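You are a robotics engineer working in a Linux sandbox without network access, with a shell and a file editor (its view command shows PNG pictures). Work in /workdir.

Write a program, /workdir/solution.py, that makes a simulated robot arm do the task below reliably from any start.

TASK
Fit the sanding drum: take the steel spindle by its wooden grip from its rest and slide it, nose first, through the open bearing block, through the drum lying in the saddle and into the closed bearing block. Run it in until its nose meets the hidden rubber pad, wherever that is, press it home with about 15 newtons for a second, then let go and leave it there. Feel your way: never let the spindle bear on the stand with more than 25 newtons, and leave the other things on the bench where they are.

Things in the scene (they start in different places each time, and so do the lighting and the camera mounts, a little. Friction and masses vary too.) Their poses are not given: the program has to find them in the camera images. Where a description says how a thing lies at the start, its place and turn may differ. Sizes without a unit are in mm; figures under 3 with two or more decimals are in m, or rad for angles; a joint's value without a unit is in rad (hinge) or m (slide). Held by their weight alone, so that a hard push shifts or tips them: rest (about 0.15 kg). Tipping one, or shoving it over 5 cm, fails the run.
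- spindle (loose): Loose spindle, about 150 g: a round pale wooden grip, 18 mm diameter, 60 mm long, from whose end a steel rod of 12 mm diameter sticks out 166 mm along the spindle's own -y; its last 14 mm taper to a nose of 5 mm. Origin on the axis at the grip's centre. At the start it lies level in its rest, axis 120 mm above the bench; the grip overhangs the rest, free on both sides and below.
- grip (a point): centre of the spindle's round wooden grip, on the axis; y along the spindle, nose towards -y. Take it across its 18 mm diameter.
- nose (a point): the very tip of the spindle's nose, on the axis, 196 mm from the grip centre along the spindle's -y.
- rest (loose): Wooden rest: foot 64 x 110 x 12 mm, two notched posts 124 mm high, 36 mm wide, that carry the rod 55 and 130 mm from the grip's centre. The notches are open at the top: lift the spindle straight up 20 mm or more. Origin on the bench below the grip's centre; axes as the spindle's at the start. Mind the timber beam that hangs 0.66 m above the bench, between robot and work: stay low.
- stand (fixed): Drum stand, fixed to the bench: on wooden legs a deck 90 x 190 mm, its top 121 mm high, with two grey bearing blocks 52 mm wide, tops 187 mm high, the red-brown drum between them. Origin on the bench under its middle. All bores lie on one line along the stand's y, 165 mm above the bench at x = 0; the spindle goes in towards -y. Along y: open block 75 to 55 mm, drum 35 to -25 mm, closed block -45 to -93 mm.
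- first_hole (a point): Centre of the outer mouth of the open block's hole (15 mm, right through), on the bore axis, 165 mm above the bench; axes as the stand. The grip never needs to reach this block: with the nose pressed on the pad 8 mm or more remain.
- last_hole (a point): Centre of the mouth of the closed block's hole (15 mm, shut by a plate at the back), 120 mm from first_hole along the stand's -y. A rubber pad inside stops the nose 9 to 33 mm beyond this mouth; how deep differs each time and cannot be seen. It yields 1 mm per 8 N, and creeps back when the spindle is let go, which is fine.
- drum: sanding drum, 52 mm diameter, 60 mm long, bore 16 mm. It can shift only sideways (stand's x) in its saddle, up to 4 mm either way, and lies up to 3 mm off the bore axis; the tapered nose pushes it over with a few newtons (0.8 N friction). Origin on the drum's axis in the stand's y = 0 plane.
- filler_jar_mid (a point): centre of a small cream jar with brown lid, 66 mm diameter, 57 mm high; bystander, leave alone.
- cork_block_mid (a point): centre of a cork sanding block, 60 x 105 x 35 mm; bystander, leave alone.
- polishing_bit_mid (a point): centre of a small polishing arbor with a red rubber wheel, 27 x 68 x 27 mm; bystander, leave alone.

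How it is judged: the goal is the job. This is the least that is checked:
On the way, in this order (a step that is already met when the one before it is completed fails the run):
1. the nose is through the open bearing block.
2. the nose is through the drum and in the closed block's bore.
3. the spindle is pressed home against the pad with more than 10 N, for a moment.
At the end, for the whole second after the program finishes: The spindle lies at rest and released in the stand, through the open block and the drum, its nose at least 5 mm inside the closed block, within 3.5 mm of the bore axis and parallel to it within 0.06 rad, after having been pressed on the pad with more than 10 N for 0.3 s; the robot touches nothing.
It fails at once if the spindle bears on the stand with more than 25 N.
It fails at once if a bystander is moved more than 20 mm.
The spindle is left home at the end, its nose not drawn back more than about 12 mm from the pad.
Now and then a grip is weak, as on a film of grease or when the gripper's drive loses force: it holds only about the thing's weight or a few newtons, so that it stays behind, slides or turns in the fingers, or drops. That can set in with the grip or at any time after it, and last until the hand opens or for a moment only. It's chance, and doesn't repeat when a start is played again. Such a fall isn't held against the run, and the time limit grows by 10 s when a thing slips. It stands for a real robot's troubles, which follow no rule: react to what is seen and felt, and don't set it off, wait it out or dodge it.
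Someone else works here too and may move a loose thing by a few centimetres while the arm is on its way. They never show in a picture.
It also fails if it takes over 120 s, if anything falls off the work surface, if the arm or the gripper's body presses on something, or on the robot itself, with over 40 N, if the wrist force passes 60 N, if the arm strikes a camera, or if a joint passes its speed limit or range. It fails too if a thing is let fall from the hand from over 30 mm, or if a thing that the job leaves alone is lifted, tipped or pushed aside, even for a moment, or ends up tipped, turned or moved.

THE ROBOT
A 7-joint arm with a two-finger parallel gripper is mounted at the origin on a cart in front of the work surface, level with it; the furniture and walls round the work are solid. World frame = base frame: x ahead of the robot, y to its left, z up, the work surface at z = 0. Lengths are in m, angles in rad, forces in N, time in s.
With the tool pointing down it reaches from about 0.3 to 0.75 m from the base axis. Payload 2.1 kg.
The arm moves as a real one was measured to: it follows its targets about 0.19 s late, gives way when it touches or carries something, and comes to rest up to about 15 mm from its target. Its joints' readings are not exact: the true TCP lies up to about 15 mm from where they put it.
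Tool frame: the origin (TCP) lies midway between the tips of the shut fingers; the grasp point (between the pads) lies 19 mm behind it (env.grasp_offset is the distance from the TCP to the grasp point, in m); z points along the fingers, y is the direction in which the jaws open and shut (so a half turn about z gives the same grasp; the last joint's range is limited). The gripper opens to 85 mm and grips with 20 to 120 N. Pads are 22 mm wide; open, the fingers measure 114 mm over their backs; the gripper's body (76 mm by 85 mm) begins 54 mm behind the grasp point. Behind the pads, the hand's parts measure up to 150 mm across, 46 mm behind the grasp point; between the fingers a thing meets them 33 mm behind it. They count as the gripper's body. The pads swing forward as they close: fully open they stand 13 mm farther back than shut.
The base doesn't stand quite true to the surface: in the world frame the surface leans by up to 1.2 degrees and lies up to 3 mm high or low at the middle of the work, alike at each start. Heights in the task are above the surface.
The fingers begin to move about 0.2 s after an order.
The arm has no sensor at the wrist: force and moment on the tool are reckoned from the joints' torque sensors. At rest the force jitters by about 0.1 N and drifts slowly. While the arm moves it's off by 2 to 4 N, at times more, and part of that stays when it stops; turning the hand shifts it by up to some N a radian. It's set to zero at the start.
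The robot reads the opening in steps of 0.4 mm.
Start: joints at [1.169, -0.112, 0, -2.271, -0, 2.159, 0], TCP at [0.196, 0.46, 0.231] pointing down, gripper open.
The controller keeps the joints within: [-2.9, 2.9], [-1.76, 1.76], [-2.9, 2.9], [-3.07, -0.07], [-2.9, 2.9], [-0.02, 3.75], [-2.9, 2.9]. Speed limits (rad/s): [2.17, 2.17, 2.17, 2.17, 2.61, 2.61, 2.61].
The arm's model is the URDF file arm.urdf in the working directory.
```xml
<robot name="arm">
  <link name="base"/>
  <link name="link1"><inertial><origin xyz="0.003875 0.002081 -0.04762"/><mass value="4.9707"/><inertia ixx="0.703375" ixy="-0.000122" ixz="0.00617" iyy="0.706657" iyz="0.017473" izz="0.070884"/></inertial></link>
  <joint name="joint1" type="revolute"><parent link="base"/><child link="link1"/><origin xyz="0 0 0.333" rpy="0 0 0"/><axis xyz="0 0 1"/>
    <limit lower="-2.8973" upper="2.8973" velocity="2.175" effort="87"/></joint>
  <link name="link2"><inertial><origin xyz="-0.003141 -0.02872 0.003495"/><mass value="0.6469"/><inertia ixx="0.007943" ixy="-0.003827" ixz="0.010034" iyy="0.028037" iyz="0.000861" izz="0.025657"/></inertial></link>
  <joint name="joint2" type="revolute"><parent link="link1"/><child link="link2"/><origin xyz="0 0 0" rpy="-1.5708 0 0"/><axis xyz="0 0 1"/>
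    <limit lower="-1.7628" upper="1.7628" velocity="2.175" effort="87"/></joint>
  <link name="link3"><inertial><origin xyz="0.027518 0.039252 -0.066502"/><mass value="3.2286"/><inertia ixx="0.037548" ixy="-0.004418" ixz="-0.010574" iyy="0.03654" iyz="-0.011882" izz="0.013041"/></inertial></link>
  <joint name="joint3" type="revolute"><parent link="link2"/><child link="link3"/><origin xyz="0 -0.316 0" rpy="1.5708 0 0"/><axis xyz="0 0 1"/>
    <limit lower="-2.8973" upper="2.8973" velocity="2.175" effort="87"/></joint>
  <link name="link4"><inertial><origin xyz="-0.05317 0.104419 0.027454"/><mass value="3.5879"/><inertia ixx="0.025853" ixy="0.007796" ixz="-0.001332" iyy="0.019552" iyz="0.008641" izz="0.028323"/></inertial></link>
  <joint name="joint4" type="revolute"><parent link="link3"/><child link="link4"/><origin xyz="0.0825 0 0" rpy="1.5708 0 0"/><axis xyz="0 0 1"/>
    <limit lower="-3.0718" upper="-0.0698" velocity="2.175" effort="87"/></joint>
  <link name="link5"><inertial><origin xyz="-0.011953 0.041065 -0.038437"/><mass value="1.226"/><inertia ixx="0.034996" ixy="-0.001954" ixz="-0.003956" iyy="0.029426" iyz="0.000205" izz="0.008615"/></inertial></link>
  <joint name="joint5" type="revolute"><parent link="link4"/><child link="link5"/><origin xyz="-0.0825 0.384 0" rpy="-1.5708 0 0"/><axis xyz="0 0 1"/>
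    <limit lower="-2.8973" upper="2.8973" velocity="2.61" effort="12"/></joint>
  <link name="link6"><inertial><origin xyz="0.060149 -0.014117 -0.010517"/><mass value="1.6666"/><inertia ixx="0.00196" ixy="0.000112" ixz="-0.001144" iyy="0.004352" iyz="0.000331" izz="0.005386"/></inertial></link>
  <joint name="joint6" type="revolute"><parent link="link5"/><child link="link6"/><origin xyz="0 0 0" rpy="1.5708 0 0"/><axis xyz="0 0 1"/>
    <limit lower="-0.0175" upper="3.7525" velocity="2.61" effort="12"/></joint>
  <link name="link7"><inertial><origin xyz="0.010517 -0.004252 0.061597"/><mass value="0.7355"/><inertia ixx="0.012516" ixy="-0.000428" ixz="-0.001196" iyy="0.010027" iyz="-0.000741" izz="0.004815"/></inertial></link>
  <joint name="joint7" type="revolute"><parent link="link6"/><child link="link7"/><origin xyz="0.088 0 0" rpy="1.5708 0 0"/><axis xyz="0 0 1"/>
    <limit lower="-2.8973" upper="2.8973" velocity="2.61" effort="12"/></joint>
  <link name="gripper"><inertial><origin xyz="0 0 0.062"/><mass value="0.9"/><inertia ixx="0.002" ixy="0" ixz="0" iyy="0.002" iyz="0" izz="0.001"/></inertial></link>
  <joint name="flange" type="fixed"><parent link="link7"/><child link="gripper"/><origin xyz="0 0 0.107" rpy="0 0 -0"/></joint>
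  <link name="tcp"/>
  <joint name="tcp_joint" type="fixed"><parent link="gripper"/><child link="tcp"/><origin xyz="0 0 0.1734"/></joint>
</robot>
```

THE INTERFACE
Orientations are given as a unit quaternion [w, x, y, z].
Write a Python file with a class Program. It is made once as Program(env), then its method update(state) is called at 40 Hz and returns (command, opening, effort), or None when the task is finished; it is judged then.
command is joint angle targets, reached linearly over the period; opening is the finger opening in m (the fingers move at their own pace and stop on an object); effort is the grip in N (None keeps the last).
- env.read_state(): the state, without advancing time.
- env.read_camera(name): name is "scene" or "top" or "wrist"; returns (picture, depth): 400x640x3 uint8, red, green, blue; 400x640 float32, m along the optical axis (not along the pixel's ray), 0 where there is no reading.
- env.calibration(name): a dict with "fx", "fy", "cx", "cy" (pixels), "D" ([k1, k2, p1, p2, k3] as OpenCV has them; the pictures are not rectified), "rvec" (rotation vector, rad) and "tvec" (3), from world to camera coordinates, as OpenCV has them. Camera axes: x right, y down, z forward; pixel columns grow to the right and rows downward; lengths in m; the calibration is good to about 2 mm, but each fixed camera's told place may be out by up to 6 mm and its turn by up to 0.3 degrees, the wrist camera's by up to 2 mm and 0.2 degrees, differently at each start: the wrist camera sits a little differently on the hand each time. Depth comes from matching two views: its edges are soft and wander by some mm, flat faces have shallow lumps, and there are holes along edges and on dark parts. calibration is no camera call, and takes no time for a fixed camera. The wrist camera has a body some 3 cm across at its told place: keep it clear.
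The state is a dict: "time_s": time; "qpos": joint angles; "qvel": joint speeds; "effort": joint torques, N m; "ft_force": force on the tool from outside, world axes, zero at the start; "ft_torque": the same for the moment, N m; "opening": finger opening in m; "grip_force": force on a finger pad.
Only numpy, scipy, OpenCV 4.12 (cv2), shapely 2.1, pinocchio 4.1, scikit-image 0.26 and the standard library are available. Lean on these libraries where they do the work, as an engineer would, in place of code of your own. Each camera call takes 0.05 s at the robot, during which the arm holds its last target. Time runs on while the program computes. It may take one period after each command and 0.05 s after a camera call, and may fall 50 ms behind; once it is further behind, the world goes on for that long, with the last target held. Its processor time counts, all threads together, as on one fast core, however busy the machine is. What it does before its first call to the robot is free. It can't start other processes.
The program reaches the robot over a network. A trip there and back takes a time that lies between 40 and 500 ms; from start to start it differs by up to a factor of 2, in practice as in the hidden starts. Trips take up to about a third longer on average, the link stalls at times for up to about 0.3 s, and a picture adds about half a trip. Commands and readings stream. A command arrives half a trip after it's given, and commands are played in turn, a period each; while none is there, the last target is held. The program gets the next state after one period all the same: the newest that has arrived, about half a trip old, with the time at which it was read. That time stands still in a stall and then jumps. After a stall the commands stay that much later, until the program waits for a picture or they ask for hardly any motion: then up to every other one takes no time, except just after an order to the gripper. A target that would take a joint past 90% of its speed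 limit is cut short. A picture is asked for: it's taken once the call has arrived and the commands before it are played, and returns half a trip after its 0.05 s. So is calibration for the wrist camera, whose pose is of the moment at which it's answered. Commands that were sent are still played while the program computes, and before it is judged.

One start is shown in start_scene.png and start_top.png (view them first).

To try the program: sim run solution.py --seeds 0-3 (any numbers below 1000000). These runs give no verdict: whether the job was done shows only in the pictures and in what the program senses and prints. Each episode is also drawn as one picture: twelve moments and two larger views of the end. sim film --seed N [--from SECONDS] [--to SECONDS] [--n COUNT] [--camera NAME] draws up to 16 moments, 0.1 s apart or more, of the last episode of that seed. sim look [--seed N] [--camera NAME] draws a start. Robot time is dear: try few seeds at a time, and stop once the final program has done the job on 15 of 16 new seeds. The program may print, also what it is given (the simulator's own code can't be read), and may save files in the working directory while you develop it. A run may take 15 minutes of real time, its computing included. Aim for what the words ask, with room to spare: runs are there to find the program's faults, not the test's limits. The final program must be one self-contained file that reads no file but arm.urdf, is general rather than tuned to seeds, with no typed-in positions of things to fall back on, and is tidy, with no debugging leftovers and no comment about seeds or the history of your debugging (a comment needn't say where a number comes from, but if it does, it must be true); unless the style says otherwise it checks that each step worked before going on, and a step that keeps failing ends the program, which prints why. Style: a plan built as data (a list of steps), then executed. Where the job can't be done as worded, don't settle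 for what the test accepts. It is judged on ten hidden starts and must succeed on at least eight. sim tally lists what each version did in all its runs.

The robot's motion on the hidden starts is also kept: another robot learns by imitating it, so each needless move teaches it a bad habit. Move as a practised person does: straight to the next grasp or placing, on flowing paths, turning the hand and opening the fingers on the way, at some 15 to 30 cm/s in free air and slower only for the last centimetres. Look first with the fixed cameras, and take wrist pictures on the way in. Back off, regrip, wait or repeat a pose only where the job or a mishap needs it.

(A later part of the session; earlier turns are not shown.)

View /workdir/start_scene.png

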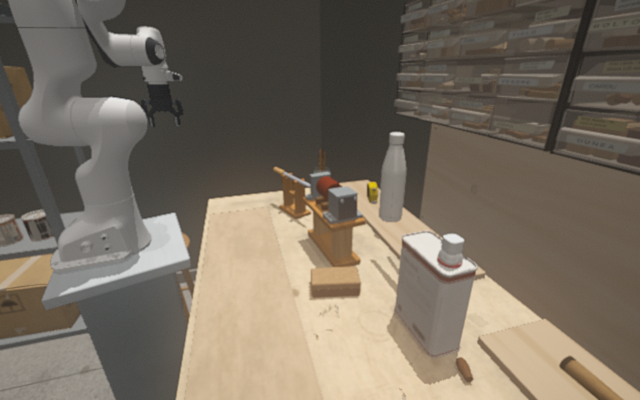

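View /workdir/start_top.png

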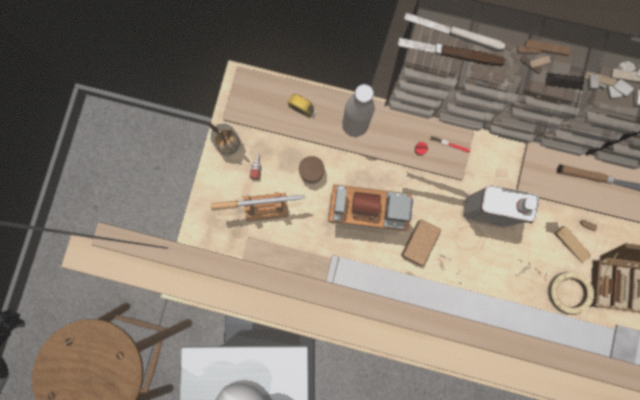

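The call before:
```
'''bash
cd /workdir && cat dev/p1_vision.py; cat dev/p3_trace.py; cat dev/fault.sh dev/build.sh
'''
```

```text
"""Fit the sanding drum: take the spindle from its rest and press it home in the stand.

The hand takes the grip pitched well forward, so that the wrist camera sees the
spindle and the stand in one picture; lining them up then needs no exact
kinematics. The arm's stiffness and friction are fed forward, which makes it
track closely while it stays soft enough for the tapered nose to find the bores.

Poses are pinocchio SE3 in the world frame; units are m, rad, N and s.
"""
from collections import Counter

import cv2
import numpy as np
import pinocchio as pin
from scipy import ndimage

cv2.setNumThreads(1)

DT = 0.025
UP = np.array([0.0, 0.0, 1.0])

# The spindle, along its own y from the centre of the grip.
GRIP_HALF, GRIP_RADIUS, ROD_RADIUS = 0.030, 0.009, 0.006
NOSE, TAPER, NOSE_RADIUS = 0.196, 0.014, 0.0025
FERRULE, FERRULE_RADIUS = 0.034, 0.0085
REST_HEIGHT = 0.120

# The stand, in its own frame. A nose's "depth" counts from the first hole inwards.
BORE_HEIGHT, FIRST_HOLE = 0.165, 0.075
LAST_HOLE_DEPTH = 0.120
PAD_NEAREST, PAD_FARTHEST = LAST_HOLE_DEPTH + 0.009, LAST_HOLE_DEPTH + 0.033


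class Mishap(Exception):
    """A step did not work."""


# ------------------------------------------------------------------ geometry

def place(x=0.0, y=0.0, z=0.0, yaw=0.0):
    return pin.SE3(pin.exp3(UP * yaw), np.array([x, y, z], float))


def shifted(pose, offset):
    return pin.SE3(pose.rotation, pose.translation + offset)


def to_world(pose, points):
    return np.asarray(points) @ pose.rotation.T + pose.translation


def to_local(pose, points):
    return (np.asarray(points) - pose.translation) @ pose.rotation


def unit(v):
    return v / np.maximum(np.linalg.norm(v, axis=-1, keepdims=True), 1e-9)


def axis_frame(origin, y):
    """The frame with the given y axis whose x axis is level."""
    y = unit(y)
    x = unit(np.cross(y, UP))
    return pin.SE3(np.c_[x, y, np.cross(x, y)], np.array(origin))


def yaw_of(pose):
    return np.arctan2(-pose.rotation[0, 1], pose.rotation[1, 1])


def pitched(pose, angle):
    """A spindle's pose with the nose swung down about the grip."""
    return pose * pin.SE3(pin.exp3(np.array([angle, 0, 0])), np.zeros(3))


def nose_of(spindle):
    return to_world(spindle, [0, -NOSE, 0])


def angle_between(a, b):
    """Angle between the y axes of two poses."""
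    return np.arccos(np.clip(a.rotation[:, 1] @ b.rotation[:, 1], -1, 1))


def blend(a, b, u):
    turn = pin.log3(a.rotation.T @ b.rotation)
    return pin.SE3(a.rotation @ pin.exp3(u * turn),
                   a.translation + u * (b.translation - a.translation))


def ease(u):
    u = np.clip(u, 0, 1)
    return u ** 3 * (10 - 15 * u + 6 * u * u)


def box_distance(points, boxes):
    """Signed distance to the nearest of some boxes (x0, x1, y0, y1, z0, z1)."""
    low, high = boxes[:, ::2], boxes[:, 1::2]
    d = np.abs(points[:, None] - (low + high) / 2) - (high - low) / 2
    return (np.linalg.norm(np.maximum(d, 0), axis=2) + np.minimum(d.max(axis=2), 0)).min(axis=1)


# -------------------------------------------------------------------- vision

def camera_pose(calibration):
    rotation = pin.exp3(np.asarray(calibration["rvec"], float))
    return pin.SE3(rotation, np.asarray(calibration["tvec"], float)).inverse()


def woodiness(colours):
    """0 for grey steel, 1 for wood."""
    red, blue = colours[..., 0].astype(float), colours[..., 2].astype(float)
    return np.clip(((red - blue) / (red + blue + 1) - 0.1) / 0.2, 0, 1)


class View:
    """One picture with its depth, as seen from a known camera pose."""

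    def __init__(self, picture, depth, calibration, pose, step=2):
        self.picture, self.depth, self.pose = picture, depth, pose
        c = calibration
        self.matrix = np.array([[c["fx"], 0, c["cx"]], [0, c["fy"], c["cy"]], [0, 0, 1]])
        self.distortion = np.asarray(c["D"], float)
        self.smooth = cv2.GaussianBlur(picture.astype(np.float32), (0, 0), 0.6)
        self.nearest = cv2.erode(np.where(depth > 0, depth, 9).astype(np.float32), np.ones((3, 3)))
        rows, columns = np.nonzero(depth[::step, ::step] > 0)
        self.rows, self.columns = step * rows, step * columns
        rays = cv2.undistortPoints(np.c_[self.columns, self.rows].astype(np.float32)[:, None],
                                   self.matrix, self.distortion)[:, 0]
        self.ranges = depth[self.rows, self.columns]
        self.points = to_world(pose, np.c_[rays, np.ones(len(rays))] * self.ranges[:, None])
        self.colours = picture[self.rows, self.columns]

    def project(self, points):
        """Pixels of world points, and their depths."""
        local = to_local(self.pose, points)
        ray = local[..., :2] / np.maximum(local[..., 2:], 1e-3)
        r2 = np.minimum((ray ** 2).sum(axis=-1, keepdims=True), 2)
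        k1, k2, _, _, k3 = self.distortion
        ray = ray * (1 + r2 * (k1 + r2 * (k2 + r2 * k3)))
        return ray * self.matrix[[0, 1], [0, 1]] + self.matrix[:2, 2], local[..., 2]

    def smeared(self, pixels, jump):
        """Which points have, within some pixels, something nearer by more than a jump."""
        nearest = cv2.erode(self.nearest, np.ones((2 * pixels - 1,) * 2))
        return self.ranges - nearest[self.rows, self.columns] > jump

    def inside(self, pixels, margin=2):
        size = np.array(self.depth.shape[::-1])
        return np.all((pixels > margin) & (pixels < size - 1 - margin), axis=-1)

    @staticmethod
    def sample(image, pixels, method=cv2.INTER_NEAREST):
        grid = np.atleast_2d(pixels[..., 0]), np.atleast_2d(pixels[..., 1])
        values = cv2.remap(image, *np.float32(grid), method, borderMode=cv2.BORDER_REPLICATE)
        return values.reshape(pixels.shape[:-1] + image.shape[2:])

    def match_edges(self, points, tangents, reach):
        """Look across model edges for edges in the picture, up to `reach` pixels away.

        Returns which points are in sight, their normals in the picture, the
        pixels found and a weight for each.
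        """
        pixels, depths = self.project(points)
        along = unit(self.project(points + 1e-3 * tangents)[0] - pixels)
        normals = along[:, ::-1] * [1, -1]
        seen = self.inside(pixels) & (self.sample(self.nearest, pixels) > depths - 0.015)
        steps = np.arange(-reach - 1, reach + 1.01, 0.5)
        lines = pixels[:, None] + steps[:, None] * normals[:, None]
        profile = sum(self.sample(self.smooth, lines + k * along[:, None], cv2.INTER_LINEAR)
                      for k in (-1, 0, 1)) / 3
        slope = np.linalg.norm(profile[:, 2:] - profile[:, :-2], axis=2)
        before, middle, after = slope[:, :-2], slope[:, 1:-1], slope[:, 2:]
        offsets = steps[2:-2]
        score = middle * (middle >= before) * (middle > after) * np.exp(-(offsets / reach) ** 2)
        best = np.arange(len(points)), score.argmax(axis=1)
        bend = np.minimum(before[best] - 2 * middle[best] + after[best], -1e-6)
        offset = offsets[best[1]] + np.clip(0.25 * (before[best] - after[best]) / bend, -0.5, 0.5)
        weights = np.clip((score[best] - 1.5) / 6, 0, 1)
        return seen, normals, pixels + offset[:, None] * normals, weights


class StandModel:
    """The stand and the bench under it, as boxes and sharp edges."""

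    FREE, FREE_AT_FIRST = [0, 1, 2, 3, 4, 5], [0, 1, 2, 5]
    BOXES = np.array([[-26, 26, 55, 75, 121, 187],      # open block
                      [-42, 42, 55, 75, 121, 130],      # its feet
                      [-26, 26, -93, -45, 121, 187],    # closed block
                      [-45, 45, -105, 85, 109, 121],    # deck
                      [-22, 22, -90, 70, 16, 109],      # legs
                      [-35, 35, -105, 84.5, 0, 16],     # base
                      [-900, 900, -900, 900, -50, 0]]) / 1000
    EDGES = np.array([[-26, 75, 138, -26, 75, 185], [26, 75, 138, 26, 75, 185],
                      [-24, 75, 187, 24, 75, 187], [-24, 55, 187, 24, 55, 187],
                      [-40, 75, 121, 40, 75, 121],
                      [-44, 50, 121, -44, -20, 121], [44, 50, 121, 44, -20, 121],
                      [-24, -45, 187, 24, -45, 187], [-24, -93, 187, 24, -93, 187],
                      [-26, -47, 187, -26, -91, 187], [26, -47, 187, 26, -91, 187]]) / 1000

    def distance(self, points):
        return box_distance(points, self.BOXES)

    @staticmethod
    def around(points):
        return points[(np.abs(points[:, 0]) < 0.13) & (np.abs(points[:, 1] - 0.07) < 0.18)]

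    def select(self, points, eye, gate):
        """Low points must lie close from the start, so that boards on the bench don't count."""
        points = self.around(points)
        high = (points[:, 2] > 0.03) & (np.abs(points[:, 0]) < 0.045 + gate) & (points[:, 1] < 0.085 + gate)
        high, low = thin(points[high], 700), thin(points[points[:, 2] < 0.03], 500)
        return np.vstack([high[np.abs(self.distance(high)) < gate],
                          low[np.abs(self.distance(low)) < min(gate, 0.005)]])

    def outline(self, eye):
        starts, ends = self.EDGES[:, :3], self.EDGES[:, 3:]
        points = np.linspace(starts, ends, 16, axis=1).reshape(-1, 3)
        return points, np.repeat(unit(ends - starts), 16, axis=0)

    def probes(self, eye):
        """Points of the surface that the depth picture should confirm."""
        return np.array([[x, y, z] for x in (-0.016, 0.016)
                         for y, heights in ((0.075, np.arange(0.127, 0.182, 0.006)),
                                            (0.070, np.arange(0.030, 0.080, 0.010)))
                         for z in heights])


class SpindleModel:
    """The spindle as a solid of revolution; its roll is left alone."""

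    FREE = FREE_AT_FIRST = [0, 1, 2, 3, 5]

    def __init__(self, bare=NOSE):
        """`bare` is how far from the grip's centre the rod is out in the open."""
        self.bare = bare
        stations = np.r_[np.linspace(0.026, -0.026, 18), np.linspace(-0.045, -0.193, 44)]
        self.stations = stations[(stations > -bare) | (stations > -GRIP_HALF)]

    @staticmethod
    def radius(y):
        rod = np.interp(y, [-NOSE, TAPER - NOSE], [NOSE_RADIUS, ROD_RADIUS])
        return np.where(y > -GRIP_HALF, GRIP_RADIUS, rod)

    def distance(self, points):
        y, radial = points[:, 1], np.hypot(points[:, 0], points[:, 2])
        rod = np.maximum(radial - self.radius(np.minimum(y, -0.1)), np.maximum(-NOSE - y, y))
        return np.minimum(rod, np.maximum(radial - GRIP_RADIUS, np.abs(y) - GRIP_HALF))

    def select(self, points, eye, gate):
        """Depth is blurred at the outline, so only the strip that faces the camera is used."""
        across = unit(np.cross(eye, [0, 1, 0]))
        points = points[np.abs(points @ across) < max(0.003, gate - 0.002)]
        y = points[:, 1]
        clear_of_ends = (y > TAPER - self.bare) & (y < GRIP_HALF - 0.004) & (np.abs(y + 0.04) > 0.013)
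        return thin(points[clear_of_ends & (np.abs(self.distance(points)) < gate)], 400)

    @staticmethod
    def ring(y, radius, angle):
        return np.stack(np.broadcast_arrays(radius * np.cos(angle), y, radius * np.sin(angle)), -1)

    def outline(self, eye):
        facing, radii = np.arctan2(eye[2], eye[0]), self.radius(self.stations)
        grazing = np.arccos(np.minimum(radii / np.hypot(eye[0], eye[2]), 1))
        points = [self.ring(self.stations, radii, facing + side * grazing) for side in (-1, 1)]
        tangents = [np.tile([0.0, 1.0, 0.0], (2 * len(radii), 1))]
        rims = [(-FERRULE, FERRULE_RADIUS, 12), (GRIP_HALF, GRIP_RADIUS, 6)]
        for y, radius, count in rims + [(-NOSE, NOSE_RADIUS, 6)] * int(self.bare >= NOSE):
            angles = facing + np.linspace(-0.8, 0.8, count) + (np.pi if eye[1] > y > 0 else 0)
            points.append(self.ring(y, radius, angles))
            tangents.append(self.ring(0.0, 1.0, angles + np.pi / 2))
        return np.vstack(points), np.vstack(tangents)

    def probes(self, eye):
        return self.ring(self.stations, self.radius(self.stations), np.arctan2(eye[2], eye[0]))


STAND = StandModel()

# Stages of a fit: how far off a depth point (m) and an edge (pixels, 0: no edges) may lie.
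COARSE = ((0.030, 0), (0.030, 0), (0.020, 0), (0.020, 0), (0.012, 0), (0.012, 0), (0.008, 0))
FINE = ((0.006, 8), (0.005, 6), (0.004, 4), (0.003, 3), (0.003, 3))


def thin(items, count):
    return items[::max(1, -(-len(items) // count))]


def fit(view, model, pose, stages):
    """Refine a model's pose on the depth points and edges of a view (robust Gauss-Newton)."""
    def rows(points, gradients):
        return np.c_[gradients, np.cross(points, gradients)]

    nudges = 1e-4 * np.eye(3)
    damping = np.diag([200.0] * 3 + [40.0] * 3) ** 2
    nearby = view.points[np.linalg.norm(view.points - pose.translation, axis=1) < 0.3]
    for gate, reach in stages:
        eye = to_local(pose, view.pose.translation)
        points = model.select(to_local(pose, nearby), eye, gate)
        gaps = model.distance(points)
        slopes = np.stack([model.distance(points + d) - gaps for d in nudges], 1) / 1e-4
        jacobian, errors = rows(points, slopes) / (0.5 * gate), gaps / (0.5 * gate)
        if reach:
            outline, tangents = model.outline(eye)
            seen, normals, found, weights = view.match_edges(
                to_world(pose, outline), tangents @ pose.rotation.T, reach)
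            weights = weights * seen / (0.3 * reach)
            gaps, *nudged = [((found - view.project(to_world(pose, outline + d))[0]) * normals).sum(1)
                             for d in (0, *nudges)]
            slopes = (gaps - np.array(nudged)).T / 1e-4
            jacobian = np.vstack([jacobian, rows(outline, slopes) * weights[:, None]])
            errors = np.r_[errors, gaps * weights]
        free = model.FREE if reach else model.FREE_AT_FIRST
        jacobian, twist = jacobian[:, free], np.zeros(6)
        for _ in range(6):
            trusted = jacobian.T / (1 + (errors - jacobian @ twist[free]) ** 2)
            twist[free] = np.linalg.solve(trusted @ jacobian + damping[np.ix_(free, free)],
                                          trusted @ errors)
        pose = pose * pin.exp6(twist)
    return pose


def support(view, model, pose, min_probes=12):
    """The shares of a model's visible surface and outline that a view bears out."""
    eye = to_local(pose, view.pose.translation)
    pixels, depths = view.project(to_world(pose, model.probes(eye)))
    measured = view.sample(view.depth, pixels)
    in_sight = view.inside(pixels) & (measured > depths - 0.015)
    outline, tangents = model.outline(eye)
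    outline = to_world(pose, outline)
    seen, _, found, weights = view.match_edges(outline, tangents @ pose.rotation.T, 3)
    sharp = (np.linalg.norm(found - view.project(outline)[0], axis=1) < 2) & (weights > 0.1)
    return ((in_sight & (np.abs(measured - depths) < 0.004)).sum() / max(in_sight.sum(), min_probes),
            (seen & sharp).sum() / max(seen.sum(), 30))


def spindle_guesses(view, wanted):
    """Likely spindle poses among the wanted points: a thin straight ridge, steel then wood."""
    chosen = np.flatnonzero(wanted)
    if len(chosen) < 20:
        return []
    chosen = thin(chosen, 12000)
    pixels, ranges = np.c_[view.columns[chosen], view.rows[chosen]], view.ranges[chosen]
    span = (0.013 * view.matrix[0, 0] / ranges)[:, None]
    ridge = np.zeros(len(chosen), bool)
    for angle in np.arange(4) * np.pi / 4:
        sides = [view.sample(view.depth, pixels + k * span * [np.cos(angle), np.sin(angle)])
                 for k in (-1, 1)]
        sides = [np.where(side > 0, side - ranges, 0.02) for side in sides]
        ridge |= (np.minimum(*sides) > 0.003) & (sides[0] + sides[1] > 0.016)
    chosen = chosen[ridge]
    if len(chosen) < 20:
        return []
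    cells = np.round(view.points[chosen] / 0.003).astype(int)
    chosen = thin(chosen[np.unique(cells, axis=0, return_index=True)[1]], 2000)
    points, wood = view.points[chosen], woodiness(view.colours[chosen])
    points = points + ROD_RADIUS * unit(points - view.pose.translation)

    pitch, bins = 0.005, 120
    y = np.arange(-44, 11) * pitch + pitch / 2
    on_grip, on_rod = np.abs(y) < GRIP_HALF, (y < -GRIP_HALF) & (y > -NOSE)
    beyond = ~on_grip & ~on_rod
    kernels = 1.0 * on_rod - 0.5 * on_grip - beyond, 1.5 * on_grip - 0.5 * on_rod - beyond
    pairs = np.random.default_rng(0).integers(len(points), size=(6000, 2))
    gaps = np.linalg.norm(points[pairs[:, 0]] - points[pairs[:, 1]], axis=1)
    ranked = []
    for i, j in pairs[(gaps > 0.05) & (gaps < 0.2) & (wood[pairs[:, 0]] < 0.5)][:400]:
        axis = unit(points[j] - points[i])
        offsets = points - points[i]
        along = offsets @ axis
        close = ((offsets ** 2).sum(axis=1) - along ** 2 < 0.005 ** 2) & (np.abs(along) < 0.29)
        index = (along[close] / pitch + bins / 2).astype(int)
        hits = np.bincount(index, minlength=bins)
        wooden = np.bincount(index, wood[close], bins) / np.maximum(hits, 1)
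        for sign in (1, -1):
            score = (np.correlate(((hits > 0) - wooden)[::sign], kernels[0])
                     + np.correlate(wooden[::sign], kernels[1]))
            centre = (score.argmax() + 44 - bins / 2) * pitch
            ranked.append((score.max(), points[i] + sign * centre * axis, sign * axis))
    guesses = []
    for _, origin, axis in sorted(ranked, key=lambda r: -r[0])[:60]:
        if all(np.linalg.norm(origin - g.translation) > 0.02 for g in guesses):
            guesses.append(axis_frame(origin, axis))
    return guesses[:4]


def slide_to_ferrule(view, pose):
    """Slide a spindle pose along its axis to where the picture turns from steel to brass."""
    eye = to_local(pose, view.pose.translation)
    shifts = np.arange(-0.024, 0.0241, 0.0005)
    line = SpindleModel.ring(shifts - FERRULE, FERRULE_RADIUS, np.arctan2(eye[2], eye[0]))
    pixels, depths = view.project(to_world(pose, line))
    wood = woodiness(view.sample(view.smooth, pixels, cv2.INTER_LINEAR))
    hidden = ~view.inside(pixels) | (view.sample(view.nearest, pixels) < depths - 0.015)
    rise = np.correlate(np.where(hidden, np.nan, wood), np.repeat([-1, 1], 6) / 6, "same")
    rise = np.nan_to_num(rise[6:-6])
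    return pose * place(y=shifts[6 + rise.argmax()]) if rise.max() > 0.4 else pose


def fit_spindle(view, guess, bare, min_outline):
    """The spindle's pose near a guess, or None if the view doesn't bear it out."""
    model = SpindleModel(bare)
    pose = fit(view, model, guess, COARSE[-1:] * 2 + FINE[:1])
    pose = fit(view, model, slide_to_ferrule(view, pose), FINE)
    surface, outline = support(view, model, pose)
    grip, _ = support(view, SpindleModel(GRIP_HALF), pose, min_probes=5)
    if min(surface, grip) < 0.7 or outline < min_outline:
        return None
    return axis_frame(pose.translation, pose.rotation[:, 1])


def fit_stand(view, guess):
    """The stand's pose near a guess, or None if the view doesn't bear it out."""
    if view.inside(view.project(to_world(guess, STAND.probes(None)))[0]).sum() < 12:
        return None
    heights = STAND.around(to_local(guess, view.points))[:, 2]
    heights = heights[np.abs(heights) < 0.035]
    floor = np.percentile(heights, 15) if len(heights) > 200 else 0.0
    starts = [(guess * place(x, y, floor), COARSE)
              for x, y in ((0, 0), (0.015, 0), (-0.015, 0), (0, 0.015), (0, -0.015))]
    starts.insert(1, (guess, COARSE[-3:]))
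    best, best_score = None, 1.62
    for start, stages in starts:
        pose = fit(view, STAND, start, stages + FINE)
        surface, outline = support(view, STAND, pose)
        if surface + outline > best_score:
            best, best_score = pose, surface + outline
            if surface > 0.75 and outline > 0.9:
                break
    return best


def rod_in_hole(view, stand):
    """Whether a view shows something round sticking out of the first hole."""
    line = np.linspace(0.002, 0.008, 7)[:, None] * [0, 1, 0] + [0, FIRST_HOLE, BORE_HEIGHT + 0.004]
    pixels, depths = view.project(to_world(stand, line))
    behind = view.sample(view.depth, pixels) - depths
    return np.mean(view.inside(pixels) & (behind > -0.02) & (behind < 0.002)) > 0.6


class BenchMap:
    """A height map of the work area from the top camera: for finding things, and free room."""

    CELL, CORNER, SHAPE = 0.004, np.array([0.25, -0.55]), (120, 220)
    LEVELS = np.geomspace(0.012, 0.25, 24)

    def __init__(self, view):
        self.view = view
        self.grid = np.dstack([*np.indices(self.SHAPE), np.zeros(self.SHAPE)]) * self.CELL
        self.grid[..., :2] += self.CORNER
        points = view.points[(np.abs(view.points[:, 2] - 0.1) < 0.15) & ~view.smeared(8, 0.25)]
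        points = points[self.covers(points)]
        points[:, 2] -= np.median(points[points[:, 2] < 0.03, 2])
        self.height = self.heights(points)
        self.stand = self.first_rest = self.rest = self.room = self.inland = None
        self.shift = np.zeros(3)        # from the map to the world as the wrist camera has it

    def cells(self, points):
        return np.round((points[:, :2] - self.CORNER) / self.CELL).astype(int)

    def covers(self, points):
        cells = self.cells(points)
        return np.all((cells >= 0) & (cells < self.SHAPE), axis=1)

    def heights(self, points):
        height = np.full(self.SHAPE, -1.0)
        np.maximum.at(height, tuple(self.cells(points).T), points[:, 2])
        return height

    @staticmethod
    def strip(x, y, width, y0, y1):
        return (np.abs(x) < width / 2) & (y > y0) & (y < y1)

    def under(self, pose, *strip):
        local = to_local(place(*pose.translation, yaw_of(pose)), self.grid)
        return self.strip(local[..., 0], local[..., 1], *strip)

    def match(self, layers, template):
        """The level pose at which a template best matches the layers, and its score."""
        u, v = (np.indices((73, 73)) - 36) * self.CELL

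        def best_at(yaw):
            c, s = np.cos(yaw), np.sin(yaw)
            score = sum(cv2.filter2D(np.float32(layer), -1, np.float32(kernel),
                                     borderType=cv2.BORDER_CONSTANT)
                        for layer, kernel in zip(layers, template(c * u + s * v, c * v - s * u)))
            return score.max(), yaw, np.unravel_index(score.argmax(), score.shape)

        _, yaw, _ = max(map(best_at, np.arange(-np.pi, np.pi, 0.12)))
        score, yaw, cell = max(map(best_at, yaw + np.arange(-0.1, 0.11, 0.02)))
        return place(*self.grid[cell], yaw), score

    def find_stand(self):
        def template(x, y):
            tops = sum(self.strip(x, y, 0.052, *span) for span in
                       ((0.055, 0.075), (-0.025, 0.035), (-0.093, -0.045)))
            deck = self.strip(x, y, 0.09, -0.105, 0.085)
            return 2.0 * tops - deck, deck - 0.5 * self.strip(x, y, 0.13, -0.125, 0.105)

        self.stand, score = self.match([np.abs(self.height - 0.185) < 0.025, self.height > 0.09], template)
        if score < 450:
            raise Mishap("the top camera doesn't show the stand")
        return self.stand

    def find_spindle(self):
        middle = (NOSE - GRIP_HALF) / 2

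        def template(x, y):
            y = y - middle
            body = (self.strip(x, y, 0.016, -0.19, 0.03) | self.strip(x, y, 0.036, -0.063, -0.047)
                    | self.strip(x, y, 0.036, -0.138, -0.122))
            grip, rod = self.strip(x, y, 0.012, -0.028, 0.028), self.strip(x, y, 0.008, -0.18, -0.035)
            return (1.5 * body - 0.5 * self.strip(x, y, 0.07, -0.22, 0.055),
                    50 * (grip / grip.sum() - rod / rod.sum()))

        raised = np.where(self.height > 0.15, -1.0, self.height > 0.07)
        raised[self.under(self.stand, 0.11, -0.115, 0.1)] = 0
        pixels = self.view.project(self.grid + REST_HEIGHT * UP)[0]
        wood = woodiness(self.view.sample(self.view.picture, pixels, cv2.INTER_LINEAR))
        pose, score = self.match([raised, wood], template)
        if score < 60:
            raise Mishap("the top camera doesn't show the spindle in its rest")
        self.first_rest = pose * place(y=middle, z=REST_HEIGHT)
        return self.first_rest

    def note_rest(self, spindle):
        """The wrist camera's first sight of the spindle tells where the rest stands now."""
        self.rest = self.rest or spindle

    def update(self, stand, points):
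        """Work out the free room anew, adding points from the wrist camera."""
        self.shift = stand.translation - self.stand.translation
        points = np.c_[points[:, :2] - self.shift[:2], to_local(stand, points)[:, 2]]
        height = np.maximum(np.where(self.under(self.first_rest, 0.08, -0.215, 0.05),
                                     np.minimum(self.height, 0), self.height),
                            ndimage.median_filter(self.heights(points[self.covers(points)]), 3))
        rest = shifted(self.rest or self.first_rest, -self.shift)
        for strip, top in (((0.064, -0.148, -0.037), 0.013), ((0.036, -0.136, -0.049), 0.124)):
            height = np.maximum(height, np.where(self.under(rest, *strip), top, -1))
        self.room = np.array([ndimage.distance_transform_edt(height < level, sampling=self.CELL)
                              for level in self.LEVELS])
        on_bench = ndimage.binary_closing(height > -0.02, iterations=4)
        self.inland = ndimage.distance_transform_edt(on_bench, sampling=self.CELL)

    def lookup(self, points):
        return tuple(np.clip(self.cells(points - self.shift), 0, np.array(self.SHAPE) - 1).T)

    def clearance(self, centres, radii):
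        """The sideways gap between each of some spheres and the things on the bench."""
        level = np.searchsorted(self.LEVELS, centres[:, 2] - self.shift[2] - 0.7 * radii) - 1
        return self.room[(np.maximum(level, 0), *self.lookup(centres))] - radii

    def margin(self, points):
        """How far points are from the edge of the bench as far as it was seen."""
        return self.inland[self.lookup(points)]


import pickle, os, functools
np.set_printoptions(precision=1,suppress=True,linewidth=200)
_P=Program; LOG=[]; PICS=[]; TAG=['']
_look=Job.look
def look(self):
    _look(self); v=self.view; PICS.append(dict(tag=TAG[0],t=self.state['time_s'],picture=v.picture,depth=v.depth,lens=self.lens,pose=v.pose.homogeneous,hand=self.hand().homogeneous,stand=self.stand.homogeneous,spindle=None if self.spindle is None else self.spindle.homogeneous,hold=None if self.hold is None else self.hold.homogeneous)); return v
Job.look=look
class Program(_P):
    def update(self,state):
        r=super().update(state); j=self.job
        g=self.targets.gi_yieldfrom; tag=g.__name__ if g is not None else ''
        if tag!=TAG[0]:
            s=''
            if j.hold is not None:
                S=j.hand()*j.hold; s='nose %s axis %s hold %s'%((to_local(j.stand,nose_of(S))-[0,FIRST_HOLE,BORE_HEIGHT])*1e3,j.stand.rotation.T@S.rotation[:,1]*[1e3,0,1e3],np.r_[j.hold.translation,j.hold.rotation[:,1]]*1e3)
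            if tag=='grasp': s='shift %s'%((j.spindle.translation-j.bench.first_rest.translation)*1e3)+' at %s yaw %.2f'%(j.spindle.translation*1e3,yaw_of(j.spindle))
            print('%.2f %s'%(j.state['time_s'],tag),s); TAG[0]=tag
        if r is None:
            name='data/run_%d.pkl'%abs(j.env.calibration('top')['tvec'][0]*1e5); print(name)
            pickle.dump(dict(log=LOG,pics=PICS),open(name,'wb'))
        else: LOG.append(dict(st=j.state,cmd=r[0].copy(),q=j.arm.q.copy(),tag=tag,push=j.push,stand=j.stand.homogeneous if j.stand is not None else None,hold=None if j.hold is None else j.hold.homogeneous))
        if r is not None and FAULT:
            ftag,delay,n,op=FAULT[0]
            if tag==ftag or CNT[0]>0: CNT[0]+=1
            if CNT[0]>delay*40:
                if CNT[0]>delay*40+n or j.opening>.02: FAULT.pop(0); CNT[0]=0; print('  fault over',j.state['time_s'],j.state['opening'],j.state['grip_force'])
                else: r=(r[0],op,20)
        return r
CNT=[0]; FAULT=[]; GREASE=False
_cg=Job.check_grip
def cg(self):
    if GREASE: self.state=dict(self.state,grip_force=97)
    _cg(self)
Job.check_grip=cg
cd /workdir; (cat dev/traced.py; echo "FAULT+=[$1]; GREASE=${3:-False}") > dev/faulty.py; sim run dev/faulty.py --seeds $2 | cut -c1-105
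cd /workdir; cat dev/p1_vision.py dev/p2_task.py > solution.py; cat solution.py dev/p3_trace.py > dev/traced.py
```

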